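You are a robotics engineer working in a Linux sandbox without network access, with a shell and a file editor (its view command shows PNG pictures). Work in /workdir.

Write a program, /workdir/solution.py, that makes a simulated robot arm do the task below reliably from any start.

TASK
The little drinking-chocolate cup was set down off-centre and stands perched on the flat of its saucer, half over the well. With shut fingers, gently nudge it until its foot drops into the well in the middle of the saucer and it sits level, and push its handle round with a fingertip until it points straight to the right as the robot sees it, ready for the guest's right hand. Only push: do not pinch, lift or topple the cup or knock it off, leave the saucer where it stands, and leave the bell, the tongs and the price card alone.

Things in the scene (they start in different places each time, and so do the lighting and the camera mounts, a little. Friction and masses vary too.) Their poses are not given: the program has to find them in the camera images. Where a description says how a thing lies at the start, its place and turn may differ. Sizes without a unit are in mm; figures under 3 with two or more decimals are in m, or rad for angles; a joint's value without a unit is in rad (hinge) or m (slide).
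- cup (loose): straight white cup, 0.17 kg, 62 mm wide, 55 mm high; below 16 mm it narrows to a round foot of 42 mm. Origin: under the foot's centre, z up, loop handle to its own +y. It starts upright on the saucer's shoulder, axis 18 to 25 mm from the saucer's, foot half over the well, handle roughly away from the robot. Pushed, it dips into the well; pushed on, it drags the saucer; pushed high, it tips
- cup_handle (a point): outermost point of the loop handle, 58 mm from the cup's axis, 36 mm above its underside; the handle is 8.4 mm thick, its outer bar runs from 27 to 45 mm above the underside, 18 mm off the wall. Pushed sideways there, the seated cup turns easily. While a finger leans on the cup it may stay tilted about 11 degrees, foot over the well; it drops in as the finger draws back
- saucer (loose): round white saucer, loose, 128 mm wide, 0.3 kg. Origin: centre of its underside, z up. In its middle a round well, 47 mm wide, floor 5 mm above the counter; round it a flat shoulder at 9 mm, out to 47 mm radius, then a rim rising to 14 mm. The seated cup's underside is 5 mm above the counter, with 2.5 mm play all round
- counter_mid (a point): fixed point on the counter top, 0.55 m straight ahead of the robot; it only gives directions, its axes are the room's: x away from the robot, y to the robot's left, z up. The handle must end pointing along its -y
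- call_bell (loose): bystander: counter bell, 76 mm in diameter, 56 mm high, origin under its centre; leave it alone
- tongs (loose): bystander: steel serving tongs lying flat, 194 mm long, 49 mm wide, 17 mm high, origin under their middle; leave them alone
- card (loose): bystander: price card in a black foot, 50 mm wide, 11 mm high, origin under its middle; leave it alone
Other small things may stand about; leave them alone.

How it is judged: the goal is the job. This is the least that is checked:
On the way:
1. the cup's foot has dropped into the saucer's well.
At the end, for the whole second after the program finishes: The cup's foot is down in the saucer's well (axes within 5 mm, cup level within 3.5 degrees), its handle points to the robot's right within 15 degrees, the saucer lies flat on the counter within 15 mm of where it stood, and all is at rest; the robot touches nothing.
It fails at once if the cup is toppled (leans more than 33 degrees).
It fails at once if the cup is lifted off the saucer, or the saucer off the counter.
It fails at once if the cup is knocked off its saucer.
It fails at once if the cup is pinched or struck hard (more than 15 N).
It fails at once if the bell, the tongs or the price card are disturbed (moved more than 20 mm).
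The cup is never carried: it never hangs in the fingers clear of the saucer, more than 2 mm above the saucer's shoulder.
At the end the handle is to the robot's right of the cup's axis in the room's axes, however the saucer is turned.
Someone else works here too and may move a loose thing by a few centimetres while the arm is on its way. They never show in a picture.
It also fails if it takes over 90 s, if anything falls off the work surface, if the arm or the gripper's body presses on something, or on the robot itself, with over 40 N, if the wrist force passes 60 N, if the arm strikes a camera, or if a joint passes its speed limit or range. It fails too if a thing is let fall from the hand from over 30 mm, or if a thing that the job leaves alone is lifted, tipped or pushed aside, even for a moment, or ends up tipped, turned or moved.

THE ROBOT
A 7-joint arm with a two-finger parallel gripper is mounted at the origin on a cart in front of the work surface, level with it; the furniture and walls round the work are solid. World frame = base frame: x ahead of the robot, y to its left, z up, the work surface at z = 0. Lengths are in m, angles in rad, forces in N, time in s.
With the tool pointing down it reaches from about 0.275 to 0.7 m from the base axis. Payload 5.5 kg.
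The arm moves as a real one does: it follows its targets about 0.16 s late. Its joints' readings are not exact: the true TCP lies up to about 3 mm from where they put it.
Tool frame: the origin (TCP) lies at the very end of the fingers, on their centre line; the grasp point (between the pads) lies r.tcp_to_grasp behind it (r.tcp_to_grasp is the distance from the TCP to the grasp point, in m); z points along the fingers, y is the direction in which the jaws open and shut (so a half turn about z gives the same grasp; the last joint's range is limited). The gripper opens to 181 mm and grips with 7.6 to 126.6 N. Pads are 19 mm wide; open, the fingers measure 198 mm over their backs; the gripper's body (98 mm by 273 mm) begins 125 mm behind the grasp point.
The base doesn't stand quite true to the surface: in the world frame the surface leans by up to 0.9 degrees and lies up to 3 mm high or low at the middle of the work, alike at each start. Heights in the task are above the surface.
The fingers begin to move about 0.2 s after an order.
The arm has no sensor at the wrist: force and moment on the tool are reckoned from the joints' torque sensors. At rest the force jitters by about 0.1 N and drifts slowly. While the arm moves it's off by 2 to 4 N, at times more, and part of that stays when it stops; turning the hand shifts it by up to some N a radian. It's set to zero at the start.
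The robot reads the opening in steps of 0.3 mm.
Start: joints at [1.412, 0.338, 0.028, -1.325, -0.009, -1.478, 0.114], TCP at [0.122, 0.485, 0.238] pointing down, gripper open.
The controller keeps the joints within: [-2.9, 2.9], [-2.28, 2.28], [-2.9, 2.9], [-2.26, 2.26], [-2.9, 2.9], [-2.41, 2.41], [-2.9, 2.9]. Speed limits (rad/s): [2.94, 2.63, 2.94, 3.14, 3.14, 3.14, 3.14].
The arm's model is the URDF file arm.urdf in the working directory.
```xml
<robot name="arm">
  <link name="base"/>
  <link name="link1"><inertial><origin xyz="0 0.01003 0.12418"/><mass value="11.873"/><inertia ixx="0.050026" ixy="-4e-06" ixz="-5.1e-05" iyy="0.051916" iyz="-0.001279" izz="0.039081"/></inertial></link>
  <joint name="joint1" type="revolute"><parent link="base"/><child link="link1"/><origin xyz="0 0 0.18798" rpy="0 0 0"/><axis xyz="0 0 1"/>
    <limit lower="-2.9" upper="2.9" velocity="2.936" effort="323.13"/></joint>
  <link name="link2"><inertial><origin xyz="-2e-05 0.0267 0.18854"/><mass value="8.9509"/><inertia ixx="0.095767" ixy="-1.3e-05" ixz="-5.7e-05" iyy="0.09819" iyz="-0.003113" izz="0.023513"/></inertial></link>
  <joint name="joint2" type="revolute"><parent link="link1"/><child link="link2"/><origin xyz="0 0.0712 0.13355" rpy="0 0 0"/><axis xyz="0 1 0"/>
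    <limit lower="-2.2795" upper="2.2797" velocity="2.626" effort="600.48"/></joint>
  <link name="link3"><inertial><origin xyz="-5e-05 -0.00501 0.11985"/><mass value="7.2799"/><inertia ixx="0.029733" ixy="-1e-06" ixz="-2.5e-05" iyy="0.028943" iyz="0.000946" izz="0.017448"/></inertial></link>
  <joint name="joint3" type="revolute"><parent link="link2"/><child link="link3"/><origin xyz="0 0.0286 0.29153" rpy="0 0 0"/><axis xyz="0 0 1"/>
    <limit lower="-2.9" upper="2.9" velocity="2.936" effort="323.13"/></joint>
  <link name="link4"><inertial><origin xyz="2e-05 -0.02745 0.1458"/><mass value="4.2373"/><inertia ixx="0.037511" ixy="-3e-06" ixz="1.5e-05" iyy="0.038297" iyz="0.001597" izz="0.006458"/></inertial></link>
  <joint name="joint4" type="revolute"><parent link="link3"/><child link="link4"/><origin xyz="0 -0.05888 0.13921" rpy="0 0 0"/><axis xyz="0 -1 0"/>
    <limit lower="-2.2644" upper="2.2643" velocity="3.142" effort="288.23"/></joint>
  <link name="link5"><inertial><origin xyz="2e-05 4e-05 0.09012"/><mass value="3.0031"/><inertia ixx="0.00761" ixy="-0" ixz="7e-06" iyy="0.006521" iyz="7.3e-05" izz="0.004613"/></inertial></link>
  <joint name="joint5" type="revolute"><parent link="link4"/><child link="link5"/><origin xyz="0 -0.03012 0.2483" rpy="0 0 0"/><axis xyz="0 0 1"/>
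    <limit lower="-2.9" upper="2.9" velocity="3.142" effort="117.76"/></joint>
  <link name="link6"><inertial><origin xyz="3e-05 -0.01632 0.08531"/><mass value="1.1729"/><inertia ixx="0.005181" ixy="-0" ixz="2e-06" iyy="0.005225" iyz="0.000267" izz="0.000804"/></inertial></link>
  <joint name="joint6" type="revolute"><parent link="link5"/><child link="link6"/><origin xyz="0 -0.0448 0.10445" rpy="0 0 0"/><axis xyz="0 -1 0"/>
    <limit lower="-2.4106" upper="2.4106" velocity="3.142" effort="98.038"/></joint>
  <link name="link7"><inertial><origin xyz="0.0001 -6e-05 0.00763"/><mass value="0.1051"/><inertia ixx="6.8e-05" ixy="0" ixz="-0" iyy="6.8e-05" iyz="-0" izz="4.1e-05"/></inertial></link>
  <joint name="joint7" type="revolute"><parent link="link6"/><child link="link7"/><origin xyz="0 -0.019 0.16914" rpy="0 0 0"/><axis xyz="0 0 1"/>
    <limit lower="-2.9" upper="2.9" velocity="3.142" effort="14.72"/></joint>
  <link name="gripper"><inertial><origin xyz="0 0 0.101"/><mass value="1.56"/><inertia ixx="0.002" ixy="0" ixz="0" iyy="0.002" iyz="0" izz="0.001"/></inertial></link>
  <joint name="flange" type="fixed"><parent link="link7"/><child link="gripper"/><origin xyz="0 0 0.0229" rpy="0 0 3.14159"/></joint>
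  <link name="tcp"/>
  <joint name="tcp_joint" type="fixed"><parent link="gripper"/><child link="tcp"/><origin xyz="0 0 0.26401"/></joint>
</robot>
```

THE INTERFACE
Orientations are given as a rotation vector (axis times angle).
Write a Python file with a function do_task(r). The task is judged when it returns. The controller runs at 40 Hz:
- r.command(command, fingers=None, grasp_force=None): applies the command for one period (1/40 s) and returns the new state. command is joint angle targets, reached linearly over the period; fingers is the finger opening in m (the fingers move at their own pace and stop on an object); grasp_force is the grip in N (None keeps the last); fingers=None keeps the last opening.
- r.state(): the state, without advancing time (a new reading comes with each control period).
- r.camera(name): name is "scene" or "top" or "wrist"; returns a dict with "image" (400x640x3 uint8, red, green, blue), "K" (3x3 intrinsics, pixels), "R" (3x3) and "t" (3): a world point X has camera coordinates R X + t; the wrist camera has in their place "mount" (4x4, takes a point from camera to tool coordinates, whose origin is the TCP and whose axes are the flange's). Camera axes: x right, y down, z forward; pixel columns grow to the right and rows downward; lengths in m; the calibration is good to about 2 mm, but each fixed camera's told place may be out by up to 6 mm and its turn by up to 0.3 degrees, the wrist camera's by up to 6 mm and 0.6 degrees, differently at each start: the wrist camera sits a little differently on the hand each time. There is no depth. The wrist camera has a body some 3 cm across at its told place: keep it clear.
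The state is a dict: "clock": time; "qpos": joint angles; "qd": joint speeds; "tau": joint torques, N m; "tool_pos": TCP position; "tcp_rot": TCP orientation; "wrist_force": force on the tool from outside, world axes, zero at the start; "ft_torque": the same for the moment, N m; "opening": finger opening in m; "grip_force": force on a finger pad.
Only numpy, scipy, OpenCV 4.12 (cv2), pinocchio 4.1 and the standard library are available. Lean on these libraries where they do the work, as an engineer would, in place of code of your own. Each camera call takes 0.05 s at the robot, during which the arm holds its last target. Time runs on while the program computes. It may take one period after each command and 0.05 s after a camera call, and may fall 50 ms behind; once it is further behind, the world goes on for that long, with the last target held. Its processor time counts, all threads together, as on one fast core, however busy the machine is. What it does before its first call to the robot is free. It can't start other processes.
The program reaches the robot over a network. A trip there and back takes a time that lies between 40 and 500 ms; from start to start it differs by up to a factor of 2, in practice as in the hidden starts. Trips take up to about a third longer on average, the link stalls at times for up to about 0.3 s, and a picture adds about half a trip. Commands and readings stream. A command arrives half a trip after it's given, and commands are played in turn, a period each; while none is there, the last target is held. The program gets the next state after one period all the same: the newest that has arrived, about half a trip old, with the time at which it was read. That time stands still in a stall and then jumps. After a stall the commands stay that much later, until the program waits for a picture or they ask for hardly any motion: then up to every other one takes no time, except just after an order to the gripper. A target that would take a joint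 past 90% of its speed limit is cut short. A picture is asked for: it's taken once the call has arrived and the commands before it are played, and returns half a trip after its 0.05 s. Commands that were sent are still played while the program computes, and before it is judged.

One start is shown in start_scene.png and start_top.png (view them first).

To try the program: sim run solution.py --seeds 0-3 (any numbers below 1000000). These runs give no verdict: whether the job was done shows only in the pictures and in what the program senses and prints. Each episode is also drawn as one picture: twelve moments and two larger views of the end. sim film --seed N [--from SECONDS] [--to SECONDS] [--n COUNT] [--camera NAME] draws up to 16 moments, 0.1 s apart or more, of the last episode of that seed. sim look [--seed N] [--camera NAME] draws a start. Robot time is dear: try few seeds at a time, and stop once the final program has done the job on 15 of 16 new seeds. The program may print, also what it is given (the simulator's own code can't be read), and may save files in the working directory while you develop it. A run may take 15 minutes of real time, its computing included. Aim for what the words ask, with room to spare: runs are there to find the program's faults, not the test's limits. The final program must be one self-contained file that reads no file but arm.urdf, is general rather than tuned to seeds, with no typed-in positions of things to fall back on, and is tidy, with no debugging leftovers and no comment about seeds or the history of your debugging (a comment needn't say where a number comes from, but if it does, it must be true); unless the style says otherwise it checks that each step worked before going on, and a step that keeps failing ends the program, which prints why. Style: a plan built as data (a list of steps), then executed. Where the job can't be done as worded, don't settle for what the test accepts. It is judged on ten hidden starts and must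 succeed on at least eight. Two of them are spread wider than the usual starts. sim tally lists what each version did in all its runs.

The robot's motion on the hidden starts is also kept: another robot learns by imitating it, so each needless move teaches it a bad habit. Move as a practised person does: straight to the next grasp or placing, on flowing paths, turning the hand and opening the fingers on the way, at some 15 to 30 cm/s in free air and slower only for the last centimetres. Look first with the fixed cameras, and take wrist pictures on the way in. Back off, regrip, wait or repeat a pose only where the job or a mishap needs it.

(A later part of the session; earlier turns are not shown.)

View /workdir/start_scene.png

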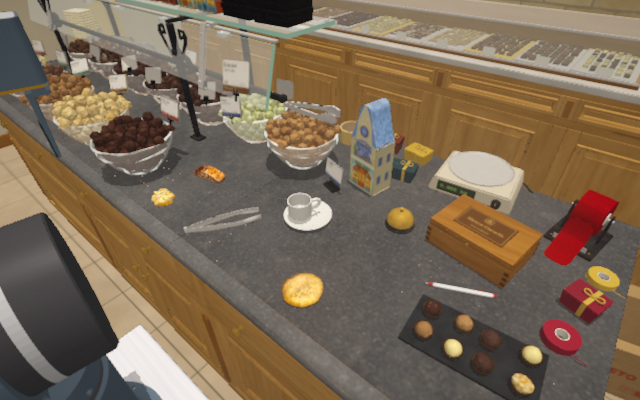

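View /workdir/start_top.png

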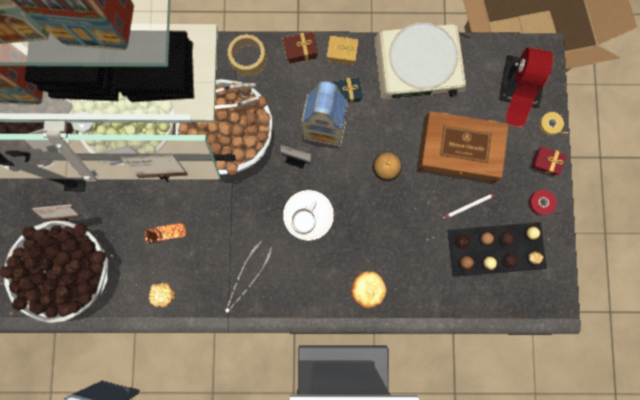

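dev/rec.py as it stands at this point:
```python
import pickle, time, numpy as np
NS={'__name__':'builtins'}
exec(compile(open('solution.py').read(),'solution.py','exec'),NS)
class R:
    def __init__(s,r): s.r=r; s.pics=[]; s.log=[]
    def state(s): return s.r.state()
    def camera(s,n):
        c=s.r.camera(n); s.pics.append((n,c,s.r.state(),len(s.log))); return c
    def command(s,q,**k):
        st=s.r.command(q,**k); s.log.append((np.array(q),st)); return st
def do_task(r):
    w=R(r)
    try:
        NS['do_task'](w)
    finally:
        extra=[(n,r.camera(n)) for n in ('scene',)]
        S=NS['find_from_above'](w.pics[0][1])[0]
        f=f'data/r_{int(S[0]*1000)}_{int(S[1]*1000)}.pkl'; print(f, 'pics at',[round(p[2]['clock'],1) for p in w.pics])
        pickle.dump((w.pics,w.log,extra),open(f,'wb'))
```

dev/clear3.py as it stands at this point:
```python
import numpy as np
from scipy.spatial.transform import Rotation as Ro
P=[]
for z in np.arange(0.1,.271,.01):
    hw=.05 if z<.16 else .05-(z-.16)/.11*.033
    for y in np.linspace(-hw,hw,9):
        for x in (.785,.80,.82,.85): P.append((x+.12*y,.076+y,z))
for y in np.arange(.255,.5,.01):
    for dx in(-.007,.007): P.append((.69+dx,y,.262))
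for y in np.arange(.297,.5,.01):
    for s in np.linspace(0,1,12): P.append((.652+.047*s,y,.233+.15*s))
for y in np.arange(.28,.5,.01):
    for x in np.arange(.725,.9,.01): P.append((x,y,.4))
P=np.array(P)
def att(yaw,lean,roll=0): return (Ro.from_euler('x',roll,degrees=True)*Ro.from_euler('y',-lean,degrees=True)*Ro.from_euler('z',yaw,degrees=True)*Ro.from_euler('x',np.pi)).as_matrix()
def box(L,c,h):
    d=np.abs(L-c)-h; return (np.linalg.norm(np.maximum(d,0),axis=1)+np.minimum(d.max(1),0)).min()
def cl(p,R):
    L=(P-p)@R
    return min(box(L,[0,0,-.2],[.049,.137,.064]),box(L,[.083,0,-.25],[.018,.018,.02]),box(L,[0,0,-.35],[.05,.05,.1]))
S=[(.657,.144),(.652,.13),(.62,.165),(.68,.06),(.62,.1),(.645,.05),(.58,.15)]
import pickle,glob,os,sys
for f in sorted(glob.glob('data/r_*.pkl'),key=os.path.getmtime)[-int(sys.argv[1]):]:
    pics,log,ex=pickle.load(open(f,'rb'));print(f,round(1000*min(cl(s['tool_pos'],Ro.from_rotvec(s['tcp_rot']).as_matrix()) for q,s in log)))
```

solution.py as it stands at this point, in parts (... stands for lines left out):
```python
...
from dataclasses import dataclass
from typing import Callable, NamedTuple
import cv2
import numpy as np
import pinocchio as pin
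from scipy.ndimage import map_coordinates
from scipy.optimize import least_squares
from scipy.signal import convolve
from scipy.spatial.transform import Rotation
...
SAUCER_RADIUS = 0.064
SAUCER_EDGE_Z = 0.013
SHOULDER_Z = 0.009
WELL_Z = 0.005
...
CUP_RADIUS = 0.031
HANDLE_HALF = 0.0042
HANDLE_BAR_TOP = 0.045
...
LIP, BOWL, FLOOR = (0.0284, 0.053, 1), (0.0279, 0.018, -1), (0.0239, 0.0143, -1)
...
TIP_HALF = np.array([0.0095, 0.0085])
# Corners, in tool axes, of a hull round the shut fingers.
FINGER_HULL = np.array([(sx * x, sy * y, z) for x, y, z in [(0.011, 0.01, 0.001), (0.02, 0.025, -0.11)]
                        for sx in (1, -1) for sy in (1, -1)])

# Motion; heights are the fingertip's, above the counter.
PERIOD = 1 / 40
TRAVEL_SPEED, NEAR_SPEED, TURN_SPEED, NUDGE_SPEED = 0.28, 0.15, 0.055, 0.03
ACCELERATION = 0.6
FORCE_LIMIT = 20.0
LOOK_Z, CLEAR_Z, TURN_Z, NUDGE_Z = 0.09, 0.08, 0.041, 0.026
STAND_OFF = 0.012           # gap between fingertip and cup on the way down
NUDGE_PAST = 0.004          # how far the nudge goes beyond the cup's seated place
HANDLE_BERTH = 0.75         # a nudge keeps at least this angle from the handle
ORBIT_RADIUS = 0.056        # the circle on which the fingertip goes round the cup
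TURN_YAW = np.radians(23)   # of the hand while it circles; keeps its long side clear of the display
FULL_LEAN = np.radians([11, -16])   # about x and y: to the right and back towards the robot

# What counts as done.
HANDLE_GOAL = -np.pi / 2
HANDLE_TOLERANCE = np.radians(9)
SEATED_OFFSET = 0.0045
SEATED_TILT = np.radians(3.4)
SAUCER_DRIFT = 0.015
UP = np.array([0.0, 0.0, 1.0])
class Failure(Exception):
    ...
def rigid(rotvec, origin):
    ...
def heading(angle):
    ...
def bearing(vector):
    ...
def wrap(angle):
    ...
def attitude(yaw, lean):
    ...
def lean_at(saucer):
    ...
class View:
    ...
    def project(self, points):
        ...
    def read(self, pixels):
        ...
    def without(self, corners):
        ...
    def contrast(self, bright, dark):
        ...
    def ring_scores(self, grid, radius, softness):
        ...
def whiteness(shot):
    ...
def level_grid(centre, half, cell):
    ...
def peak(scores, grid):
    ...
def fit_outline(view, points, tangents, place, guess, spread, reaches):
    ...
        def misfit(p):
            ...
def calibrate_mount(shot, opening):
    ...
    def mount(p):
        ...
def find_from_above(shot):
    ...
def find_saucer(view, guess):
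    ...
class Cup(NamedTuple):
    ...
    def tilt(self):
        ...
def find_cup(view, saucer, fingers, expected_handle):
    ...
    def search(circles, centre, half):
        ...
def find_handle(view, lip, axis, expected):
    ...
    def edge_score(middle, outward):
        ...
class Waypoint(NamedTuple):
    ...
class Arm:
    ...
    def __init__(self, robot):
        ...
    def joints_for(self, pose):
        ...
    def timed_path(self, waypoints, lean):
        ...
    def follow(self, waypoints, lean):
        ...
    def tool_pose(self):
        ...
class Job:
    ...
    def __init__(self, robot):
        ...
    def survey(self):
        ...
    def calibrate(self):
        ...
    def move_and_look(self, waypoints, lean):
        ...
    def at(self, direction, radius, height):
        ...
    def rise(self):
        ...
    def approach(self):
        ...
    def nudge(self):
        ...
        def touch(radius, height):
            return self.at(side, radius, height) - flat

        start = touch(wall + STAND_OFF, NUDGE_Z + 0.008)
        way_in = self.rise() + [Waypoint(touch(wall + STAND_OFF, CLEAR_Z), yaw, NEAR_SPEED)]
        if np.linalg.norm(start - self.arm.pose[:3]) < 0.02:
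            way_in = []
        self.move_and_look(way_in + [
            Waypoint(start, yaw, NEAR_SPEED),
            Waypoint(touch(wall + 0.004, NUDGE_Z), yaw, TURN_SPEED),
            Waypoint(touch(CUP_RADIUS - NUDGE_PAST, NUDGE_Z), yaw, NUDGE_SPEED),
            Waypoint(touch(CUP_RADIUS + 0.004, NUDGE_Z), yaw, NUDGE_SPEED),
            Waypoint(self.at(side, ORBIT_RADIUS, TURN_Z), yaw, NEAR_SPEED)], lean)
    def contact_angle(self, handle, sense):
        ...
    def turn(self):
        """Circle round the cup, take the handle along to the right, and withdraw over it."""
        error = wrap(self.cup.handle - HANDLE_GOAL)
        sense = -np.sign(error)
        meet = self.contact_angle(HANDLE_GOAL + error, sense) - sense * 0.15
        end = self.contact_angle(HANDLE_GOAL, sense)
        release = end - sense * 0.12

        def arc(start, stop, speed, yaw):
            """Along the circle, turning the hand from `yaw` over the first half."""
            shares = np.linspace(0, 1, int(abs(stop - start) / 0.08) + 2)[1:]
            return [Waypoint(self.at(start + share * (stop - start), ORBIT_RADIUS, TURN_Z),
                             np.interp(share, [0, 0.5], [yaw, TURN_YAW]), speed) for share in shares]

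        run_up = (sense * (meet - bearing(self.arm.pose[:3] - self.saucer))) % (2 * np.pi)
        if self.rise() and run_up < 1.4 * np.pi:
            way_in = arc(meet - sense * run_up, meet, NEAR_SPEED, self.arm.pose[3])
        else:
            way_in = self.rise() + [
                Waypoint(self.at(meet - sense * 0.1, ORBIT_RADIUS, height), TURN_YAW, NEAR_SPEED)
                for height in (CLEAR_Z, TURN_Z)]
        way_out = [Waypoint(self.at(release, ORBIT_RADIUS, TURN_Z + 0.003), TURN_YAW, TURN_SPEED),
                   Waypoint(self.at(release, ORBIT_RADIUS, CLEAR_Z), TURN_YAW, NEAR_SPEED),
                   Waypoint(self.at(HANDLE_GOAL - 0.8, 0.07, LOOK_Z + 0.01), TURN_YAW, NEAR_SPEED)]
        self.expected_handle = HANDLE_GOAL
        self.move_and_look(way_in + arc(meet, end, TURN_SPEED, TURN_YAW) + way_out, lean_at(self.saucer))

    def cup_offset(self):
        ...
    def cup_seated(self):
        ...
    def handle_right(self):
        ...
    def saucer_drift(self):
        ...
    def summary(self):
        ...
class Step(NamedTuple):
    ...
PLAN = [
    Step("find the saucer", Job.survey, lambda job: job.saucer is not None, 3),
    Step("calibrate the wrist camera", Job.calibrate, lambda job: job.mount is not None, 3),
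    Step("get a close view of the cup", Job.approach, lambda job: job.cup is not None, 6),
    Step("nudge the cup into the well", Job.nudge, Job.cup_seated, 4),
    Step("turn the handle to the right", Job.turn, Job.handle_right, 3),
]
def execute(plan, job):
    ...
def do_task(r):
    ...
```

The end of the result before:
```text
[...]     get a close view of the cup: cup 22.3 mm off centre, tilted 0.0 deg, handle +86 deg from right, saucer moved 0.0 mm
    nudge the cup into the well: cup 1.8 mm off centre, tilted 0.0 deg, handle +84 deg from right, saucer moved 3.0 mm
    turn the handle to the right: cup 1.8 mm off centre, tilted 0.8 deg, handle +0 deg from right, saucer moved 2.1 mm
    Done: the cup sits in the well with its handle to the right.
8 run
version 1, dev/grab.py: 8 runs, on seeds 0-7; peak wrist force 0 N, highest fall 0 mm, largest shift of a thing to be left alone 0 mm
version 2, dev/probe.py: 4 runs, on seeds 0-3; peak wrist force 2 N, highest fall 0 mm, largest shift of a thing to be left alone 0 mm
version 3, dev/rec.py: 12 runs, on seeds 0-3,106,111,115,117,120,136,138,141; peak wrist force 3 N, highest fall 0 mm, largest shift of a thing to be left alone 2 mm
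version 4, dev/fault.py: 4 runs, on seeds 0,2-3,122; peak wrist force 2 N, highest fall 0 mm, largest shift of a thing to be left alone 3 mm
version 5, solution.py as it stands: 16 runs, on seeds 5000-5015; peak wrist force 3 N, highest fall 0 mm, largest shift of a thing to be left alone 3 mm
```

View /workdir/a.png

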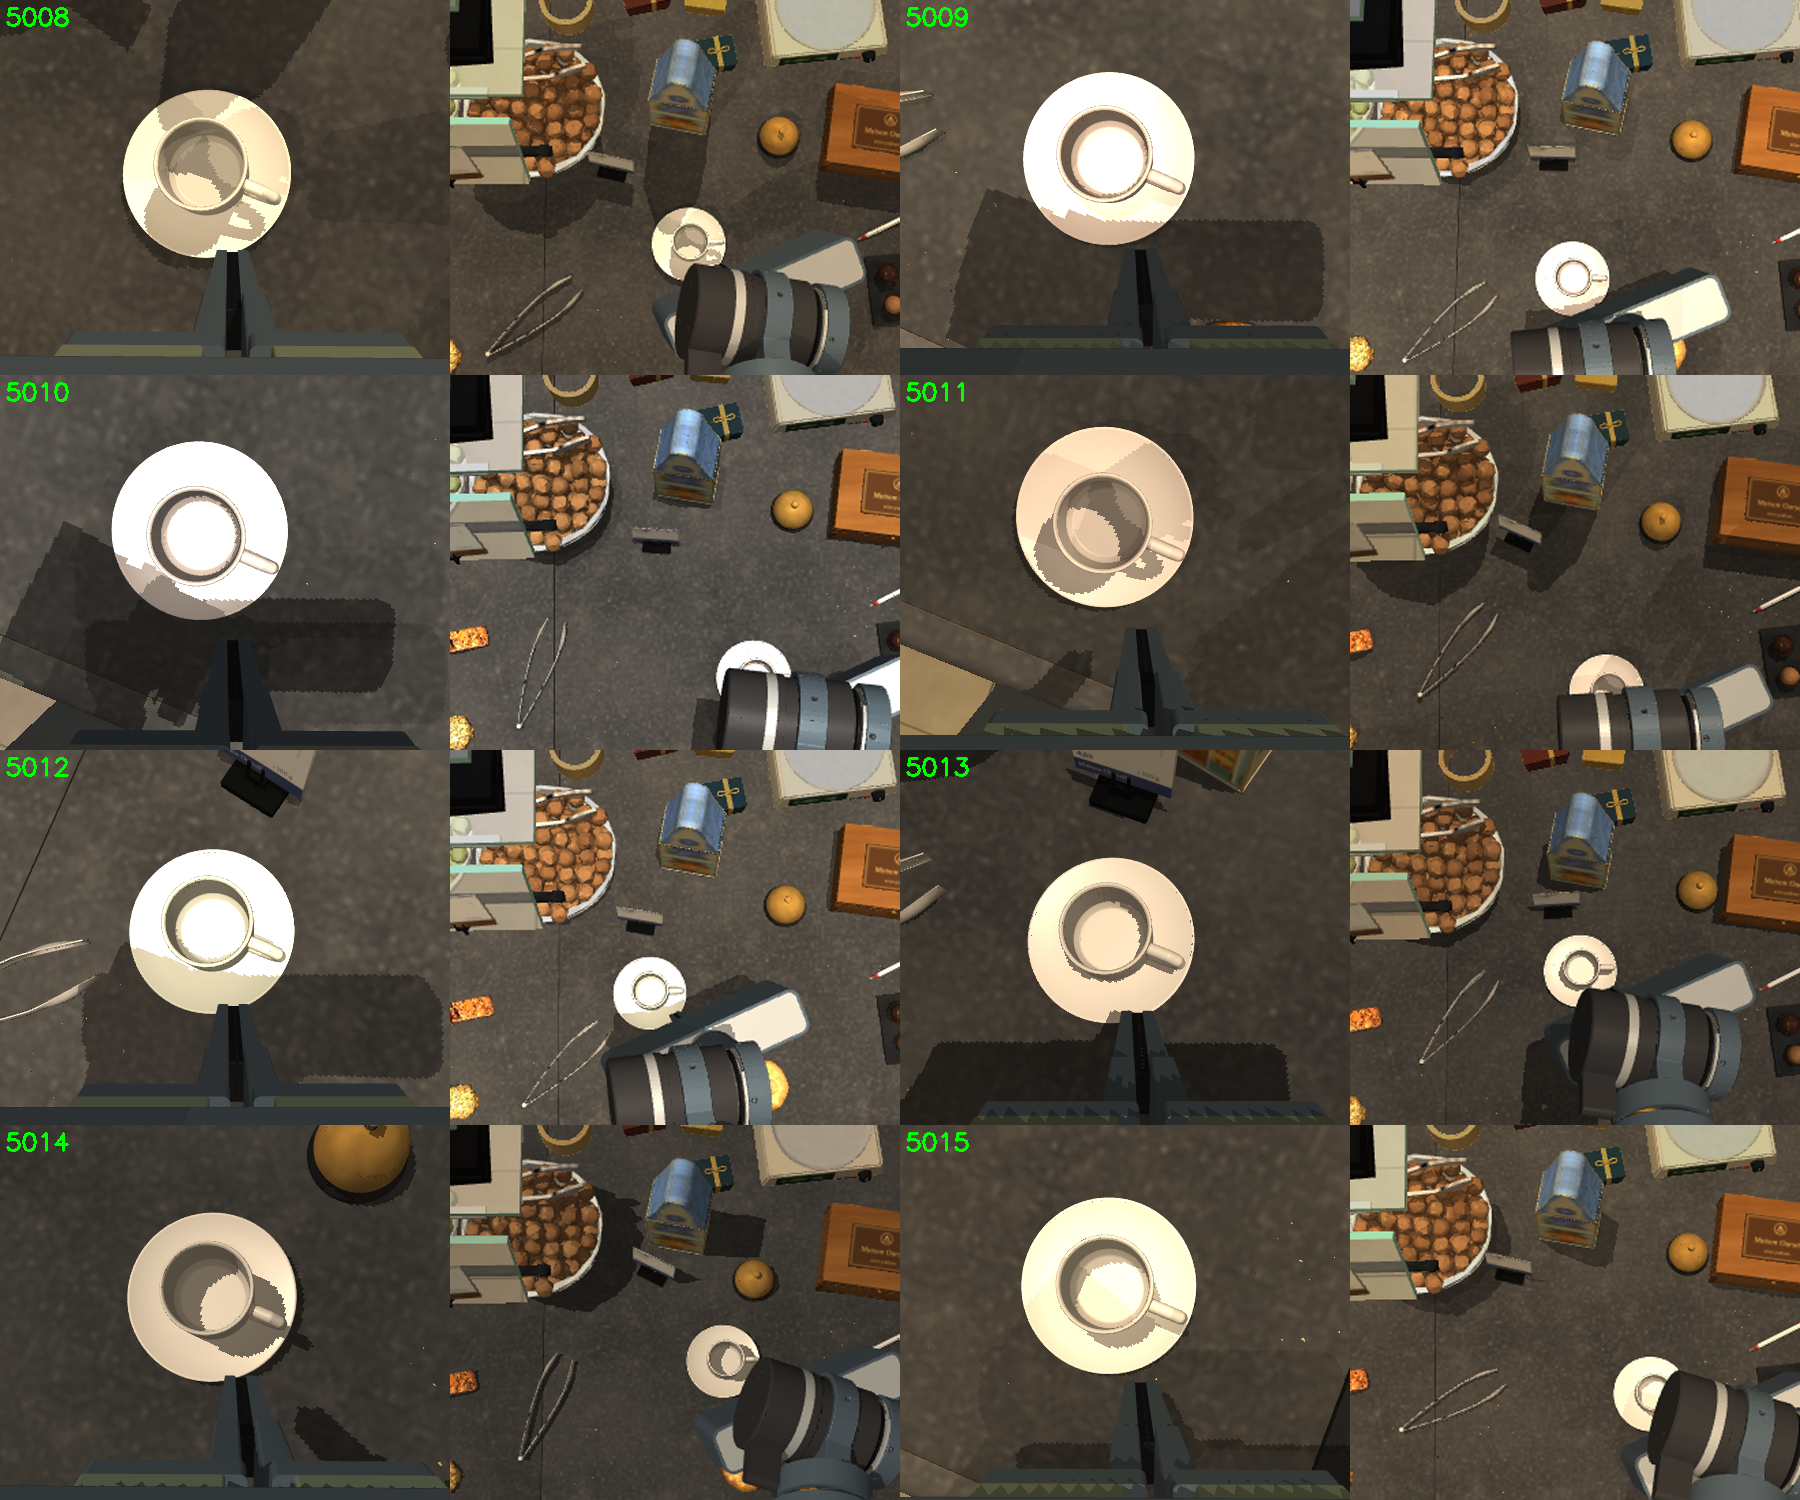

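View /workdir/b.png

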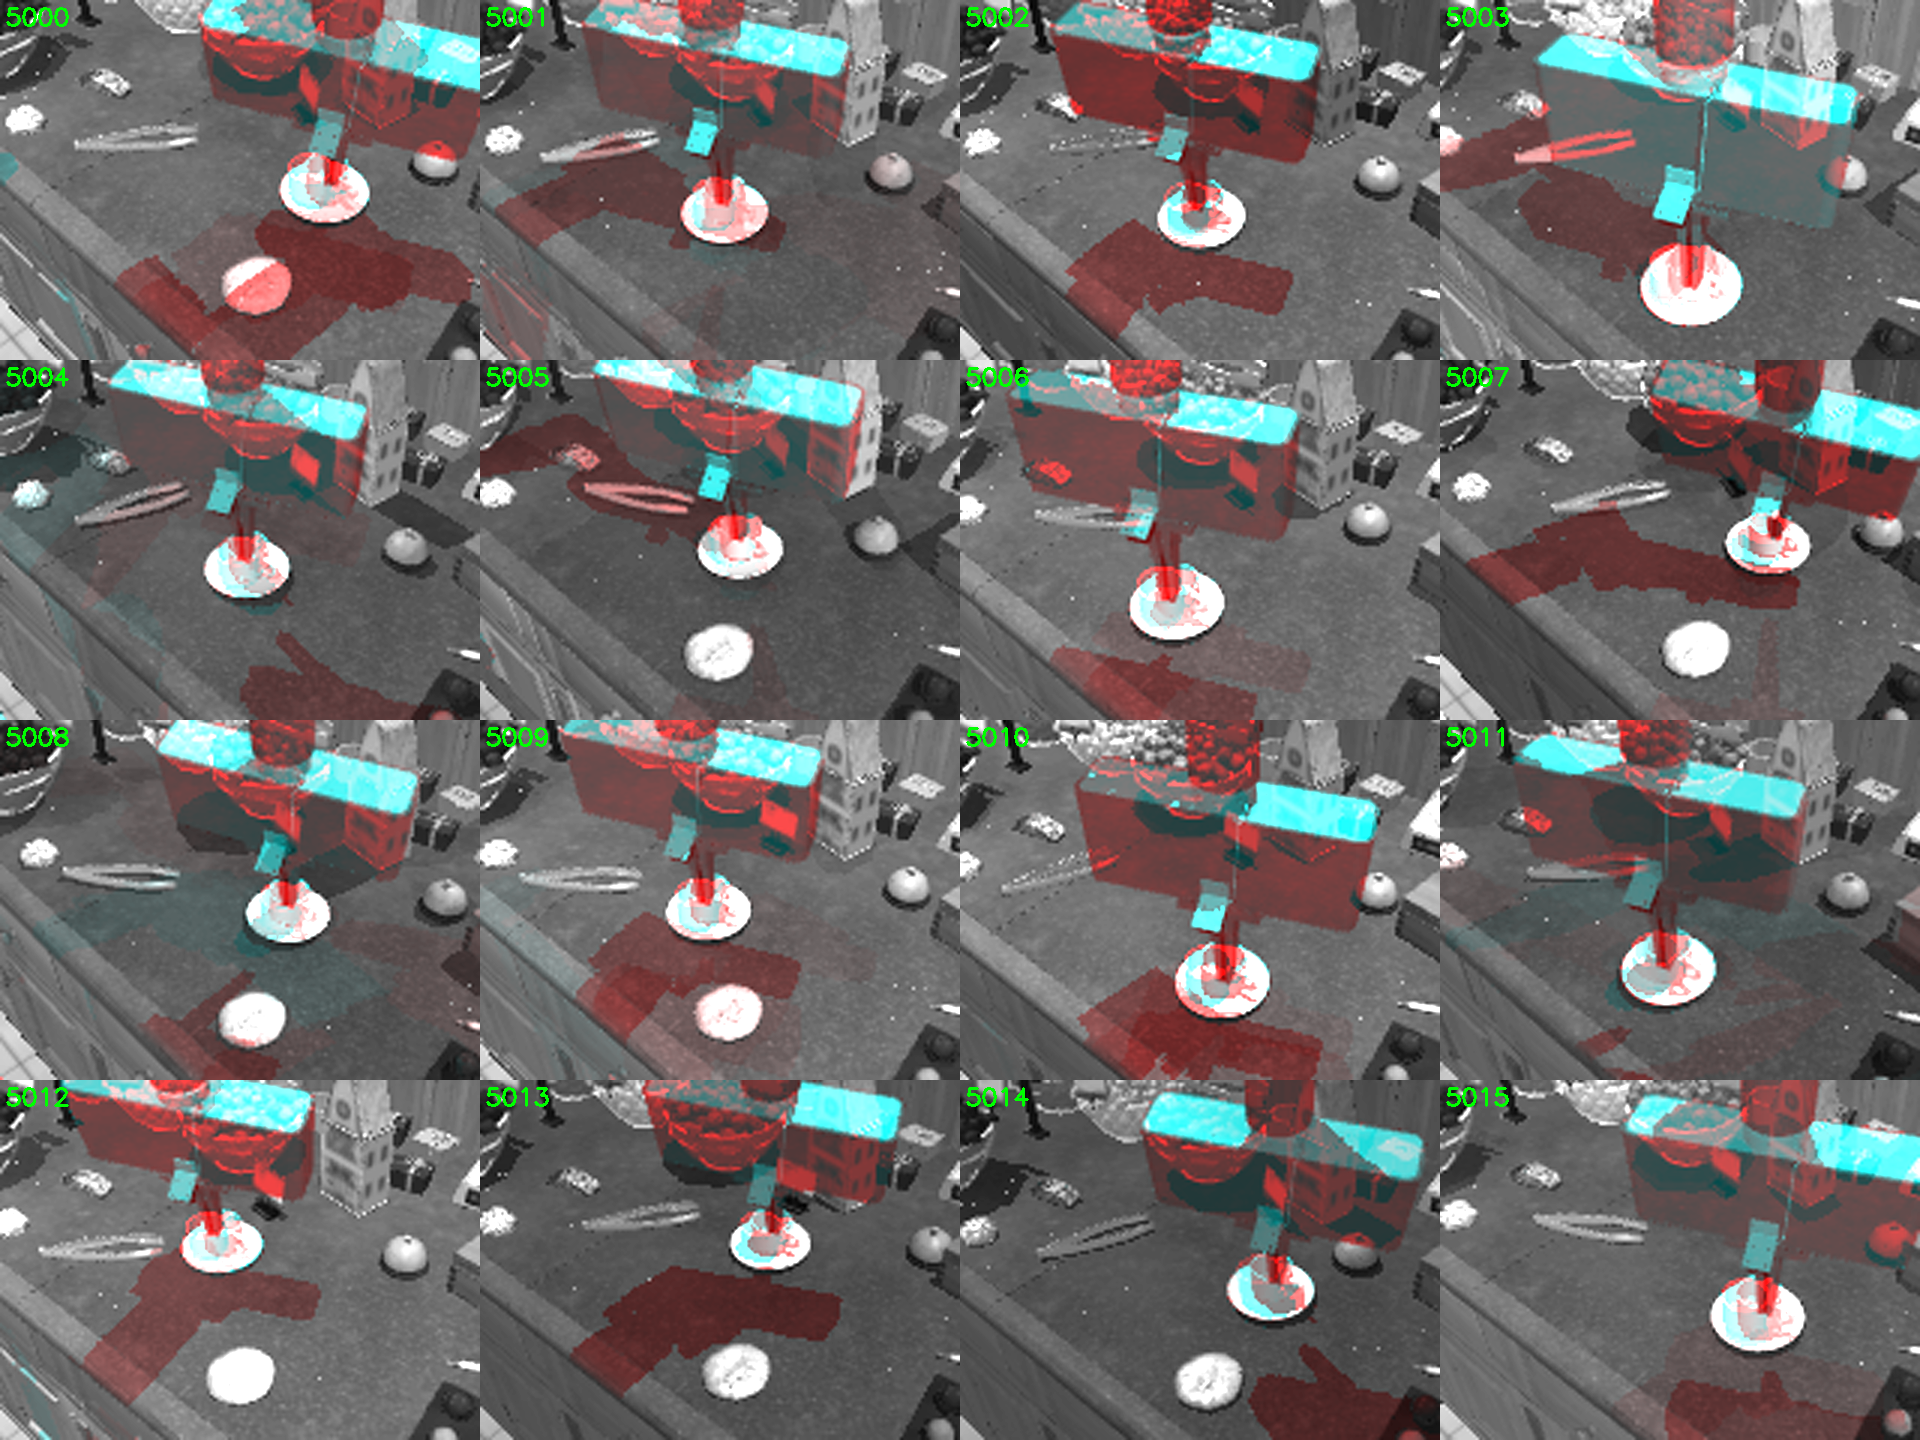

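```bash
cd /workdir; sim film --seed 5012 --from 0 --to 12.8 --n 2 --camera top; sim film --seed 5012 --from 4.6 --to 10.6 --n 16 --camera wrist; python -c "
import cv2,glob
for f in sorted(glob.glob('pics/part_*5012*')): print(f,cv2.imread(f).shape)"
```

```text
picture: /workdir/pics/part_1_5012.png
picture: /workdir/pics/part_2_5012.png
pics/part_1_5012.png (450, 1200, 3)
pics/part_2_5012.png (900, 1200, 3)
```

```bash
cd /workdir; python -c "
import cv2,numpy as np
im=cv2.imread('pics/part_1_5012.png');a=cv2.cvtColor(im[:,:600],6);b=cv2.cvtColor(im[:,600:],6)
cv2.imwrite('a.png',cv2.resize(np.dstack([b,b,a])[100:370,170:440],None,fx=4,fy=4,interpolation=cv2.INTER_CUBIC))"
```

View /workdir/a.png

View /workdir/pics/part_2_5012.png

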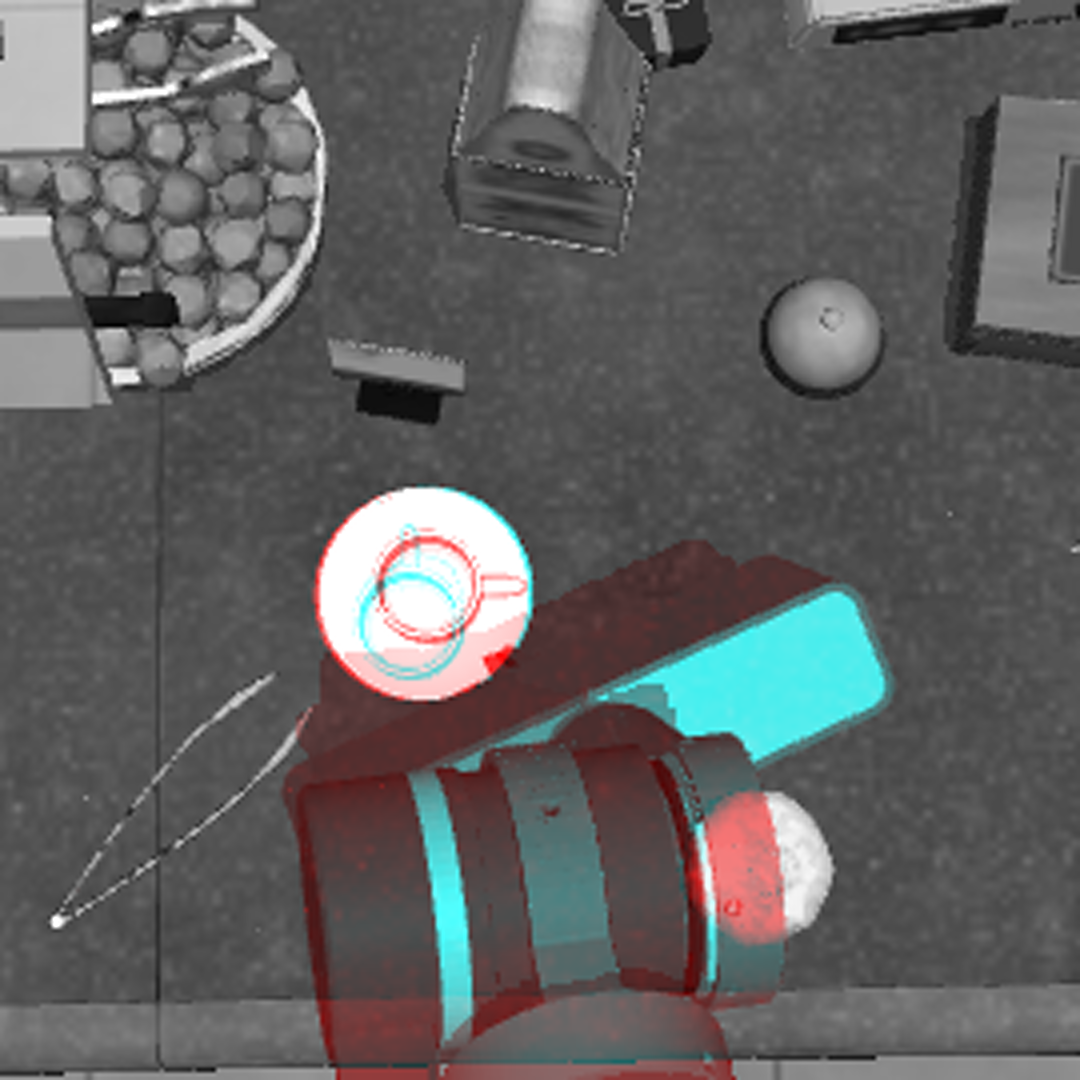

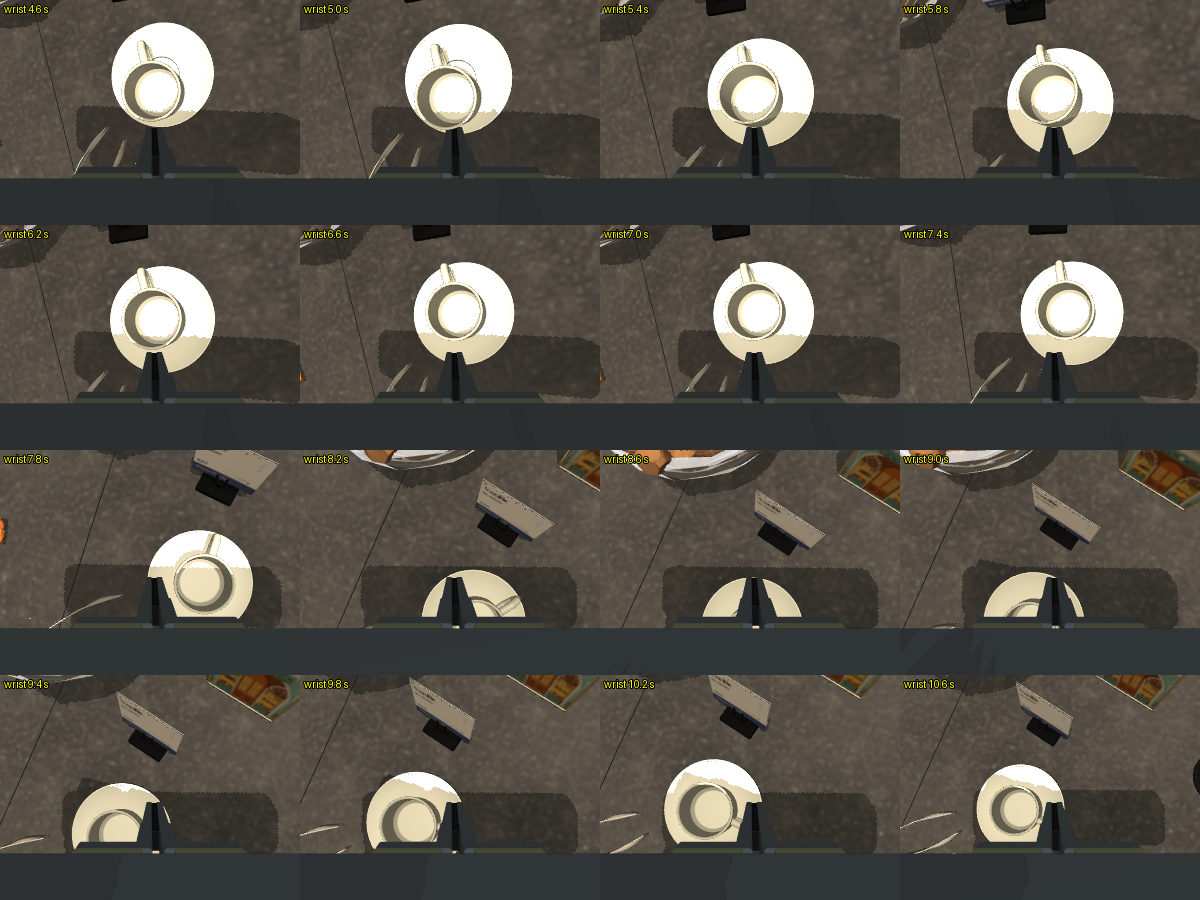

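```bash
cd /workdir; cat > dev/gap.py <<'E'
import sys;sys.path.insert(0,'.')
from solution import *
import pickle,glob,os
m=pin.buildModelFromUrdf('arm.urdf');d=m.createData()
e=np.linspace(-1,1,9);sq=np.array([(a,b) for a in e for b in e if max(abs(a),abs(b))==1])
F=np.vstack([np.c_[sq*[.0095,.0085+.049*h],np.full(len(sq),-h)] for h in np.arange(0,.03,.001)])
for f in sorted(glob.glob('data/r_*.pkl'),key=os.path.getmtime)[-int(sys.argv[1]):]:
    pics,log,ex=pickle.load(open(f,'rb'));M=calibrate_mount(pics[1][1],pics[1][2]['opening']);S,C=find_from_above(pics[0][1])
    n,c,s,k=pics[3];T=rigid(s['tcp_rot'],s['tool_pos']);v=View(whiteness(c),c['K'],T@M);S=find_saucer(v,S);cup=find_cup(v,S,FINGER_HULL@T[:3,:3].T+T[:3,3],0.)
    if len(pics)>5: continue
    rows=[]
    for q,s in log[k:]:
        P=F@pin.exp3(s['tcp_rot']).T+s['tool_pos'];P=P[P[:,2]<S[2]+.060]
        if len(P): p=s['tool_pos']-S;rows.append((np.degrees(bearing(p))%360,np.hypot(*p[:2])*1e3,p[2]*1e3,(np.linalg.norm((P-S)[:,:2],axis=1).min()-.031)*1e3))
    rows=np.array(rows);rows[:,0]=np.where(rows[:,0]>250,rows[:,0]-360,rows[:,0])
    print(f,((cup.foot-S)[:2]*1e3).round(1),' '.join('%d:%.1f/%.0f'%(a,rows[i,3].min(),rows[i,1].min()) for a in range(135,-80,-20) if (i:=abs(rows[:,0]-a)<10).any()))
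E
python dev/gap.py 20
```

```text
data/r_654_130.pkl [2.5 0.5] 135:11.2/55 115:11.4/55 95:13.5/58 75:7.9/59 55:6.6/57 35:6.5/56 15:6.8/56 -5:6.4/56 -25:8.3/54 -45:9.6/55 -65:15.2/56
data/r_446_162.pkl [1.  0.5] 135:11.8/55 115:16.3/57 95:13.4/58 75:11.4/57 55:10.9/55 35:11.2/55 15:12.9/56 -5:10.3/55 -25:10.4/56 -45:11.7/56 -65:14.6/56
data/r_654_144.pkl [-1.   2.5] 135:12.2/56 115:11.1/55 95:6.5/54 75:1.0/52 55:-0.2/51 35:0.4/50 15:2.8/51 -5:5.3/54 -25:8.1/54 -45:9.8/55 -65:15.3/56
data/r_450_-91.pkl [2.5 0. ] 135:14.0/56 115:13.1/54 95:10.8/54 75:8.9/54 55:8.6/53 35:9.4/53 15:12.3/55 -5:11.4/56 -25:11.4/56 -45:12.1/55 -65:14.0/54
data/r_680_-51.pkl [ 2.5 -0.5] 135:13.4/56 115:12.1/54 95:8.5/55 75:8.3/57 55:9.2/60 35:9.8/57 15:7.4/56 -5:6.7/56 -25:7.3/56 -45:12.1/54 -65:14.7/55
data/r_540_-119.pkl [-1.5 -1. ] 135:13.1/57 115:13.7/56 95:10.4/56 75:6.8/55 55:6.1/54 35:6.2/53 15:8.1/53 -5:8.5/55 -25:8.7/56 -45:12.2/55 -65:14.7/54
data/r_482_-65.pkl [ 2.5 -0.5] 135:13.6/57 115:13.7/56 95:14.2/58 75:11.6/58 55:11.3/56 35:11.8/56 15:11.7/56 -5:10.2/56 -25:10.2/56 -45:12.0/55 -65:14.6/55
data/r_588_8.pkl [ 1.  -0.5] 135:13.9/58 115:11.9/56 95:8.4/54 75:3.6/53 55:2.2/51 35:2.2/50 15:3.4/50 -5:4.3/52 -25:7.0/55 -45:12.7/55 -65:14.4/55
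```

```bash
cd /workdir; python - <<'E'
s=open('solution.py').read()
def rep(a,b,n=1):
    global s
    assert s.count(a)==n,a
    s=s.replace(a,b)
rep("TRAVEL_SPEED, NEAR_SPEED, TURN_SPEED, NUDGE_SPEED = 0.28, 0.15, 0.055, 0.03","TRAVEL_SPEED, NEAR_SPEED, RUN_UP_SPEED, TURN_SPEED, NUDGE_SPEED = 0.28, 0.15, 0.11, 0.055, 0.03")
rep("ORBIT_RADIUS = 0.056        # the circle on which the fingertip goes round the cup\n","ORBIT_RADIUS = 0.056        # the circle on which the fingertip pushes the handle round\nRUN_UP_RADIUS = 0.061       # wider on the way to the handle, as the arm strays more at speed\n")
rep("Waypoint(self.at(side, ORBIT_RADIUS, TURN_Z), yaw, NEAR_SPEED)], lean)","Waypoint(self.at(side, RUN_UP_RADIUS, TURN_Z), yaw, NEAR_SPEED)], lean)")
a=s.index("        def arc(");b=s.index("        run_up = ")
s=s[:a]+'''        def arc(start, stop, speed, yaw):
            """Round the cup, turning the hand from `yaw` early on and closing in just before the handle."""
            angles = np.linspace(start, stop, int(abs(stop - start) / 0.08) + 2)[1:]
            radii = np.interp(sense * (meet - angles), [0, 0.5], [ORBIT_RADIUS, RUN_UP_RADIUS])
            yaws = np.interp((angles - start) / (stop - start), [0, 0.5], [yaw, TURN_YAW])
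            return [Waypoint(self.at(a, r, TURN_Z), y, speed) for a, r, y in zip(angles, radii, yaws)]

'''+s[b:]
rep("meet, NEAR_SPEED, self.arm.pose[3])","meet, RUN_UP_SPEED, self.arm.pose[3])")
open('solution.py','w').write(s)
E
sim run dev/rec.py --seeds 141,106,5012,1 | grep -v -e "done$" -e "printed:" -e drawn | sed 's/(forces smoothed.*limit)//'; python dev/gap.py 4; python dev/clear3.py 4; sim tally | tail -2
```

```text
seed 141: ran (13.91 s, 0.16 s of it while the program computed)
  peaks : {'wrist_N': 2.74, 'joint_speed': 0.24}
    get a close view of the cup: cup 21.1 mm off centre, tilted 0.0 deg, handle +65 deg from right, saucer moved 0.0 mm
    nudge the cup into the well: cup 2.5 mm off centre, tilted 0.0 deg, handle +68 deg from right, saucer moved 1.5 mm
    turn the handle to the right: cup 3.2 mm off centre, tilted 1.6 deg, handle +2 deg from right, saucer moved 1.6 mm
    Done: the cup sits in the well with its handle to the right.
    data/r_654_144.pkl pics at [0.2, 0.6, 3.9, 7.1, 12.2]
seed 106: ran (13.58 s, 0.1 s of it while the program computed)
  peaks : {'wrist_N': 2.47, 'joint_speed': 0.3}
    get a close view of the cup: cup 20.1 mm off centre, tilted 1.1 deg, handle +50 deg from right, saucer moved 0.0 mm
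    nudge the cup into the well: cup 2.5 mm off centre, tilted 1.1 deg, handle +49 deg from right, saucer moved 1.4 mm
    turn the handle to the right: cup 2.0 mm off centre, tilted 1.1 deg, handle -2 deg from right, saucer moved 1.3 mm
    Done: the cup sits in the well with its handle to the right.
    data/r_588_8.pkl pics at [0.2, 0.5, 4.1, 7.2, 11.9]
seed 5012: ran (13.53 s, 0.11 s of it while the program computed)
  peaks : {'wrist_N': 2.56, 'joint_speed': 0.25}
    get a close view of the cup: cup 21.8 mm off centre, tilted 1.1 deg, handle +89 deg from right, saucer moved 0.0 mm
    nudge the cup into the well: cup 0.0 mm off centre, tilted 1.7 deg, handle +90 deg from right, saucer moved 2.0 mm
    turn the handle to the right: cup 2.0 mm off centre, tilted 1.1 deg, handle +0 deg from right, saucer moved 2.1 mm
    Done: the cup sits in the well with its handle to the right.
    data/r_576_158.pkl pics at [0.2, 0.5, 3.6, 6.7, 11.9]
seed 1: ran (13.79 s, 0.1 s of it while the program computed)
  peaks : {'wrist_N': 2.74, 'joint_speed': 0.26}
    get a close view of the cup: cup 23.0 mm off centre, tilted 1.6 deg, handle +113 deg from right, saucer moved 0.0 mm
    nudge the cup into the well: cup 1.8 mm off centre, tilted 0.8 deg, handle +113 deg from right, saucer moved 1.6 mm
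    turn the handle to the right: cup 3.2 mm off centre, tilted 1.6 deg, handle +0 deg from right, saucer moved 1.3 mm
    Done: the cup sits in the well with its handle to the right.
    data/r_654_130.pkl pics at [0.2, 0.4, 3.7, 6.9, 12.1]
4 run
data/r_576_158.pkl [0. 0.] 135:17.8/61 115:17.4/60 95:11.8/59 75:8.7/59 55:7.6/57 35:7.6/56 15:7.4/56 -5:7.2/56 -25:8.1/55 -45:10.1/55 -65:15.2/56
data/r_654_130.pkl [ 1.  -1.5] 135:16.8/60 115:18.1/61 95:16.7/64 75:10.8/62 55:5.7/56 35:5.6/55 15:6.9/56 -5:6.2/56 -25:7.9/54 -45:9.5/55 -65:15.0/56
data/r_588_8.pkl [ 2.5 -0.5] 135:18.2/62 115:15.9/60 95:12.0/58 75:7.4/57 55:7.1/57 35:9.5/58 15:10.0/58 -5:7.5/56 -25:7.8/56 -45:12.2/55 -65:14.0/55
data/r_654_144.pkl [-2.5  0.5] 135:17.2/61 115:16.1/60 95:11.6/59 75:6.4/57 55:5.3/57 35:7.3/57 15:6.3/55 -5:5.8/55 -25:8.1/55 -45:9.8/55 -65:15.0/56
data/r_576_158.pkl 61
data/r_654_130.pkl 17
data/r_588_8.pkl 103
data/r_654_144.pkl 7
version 5, solution.py: 16 runs, on seeds 5000-5015; peak wrist force 3 N, highest fall 0 mm, largest shift of a thing to be left alone 3 mm
The program as it stands hasn't run.
```

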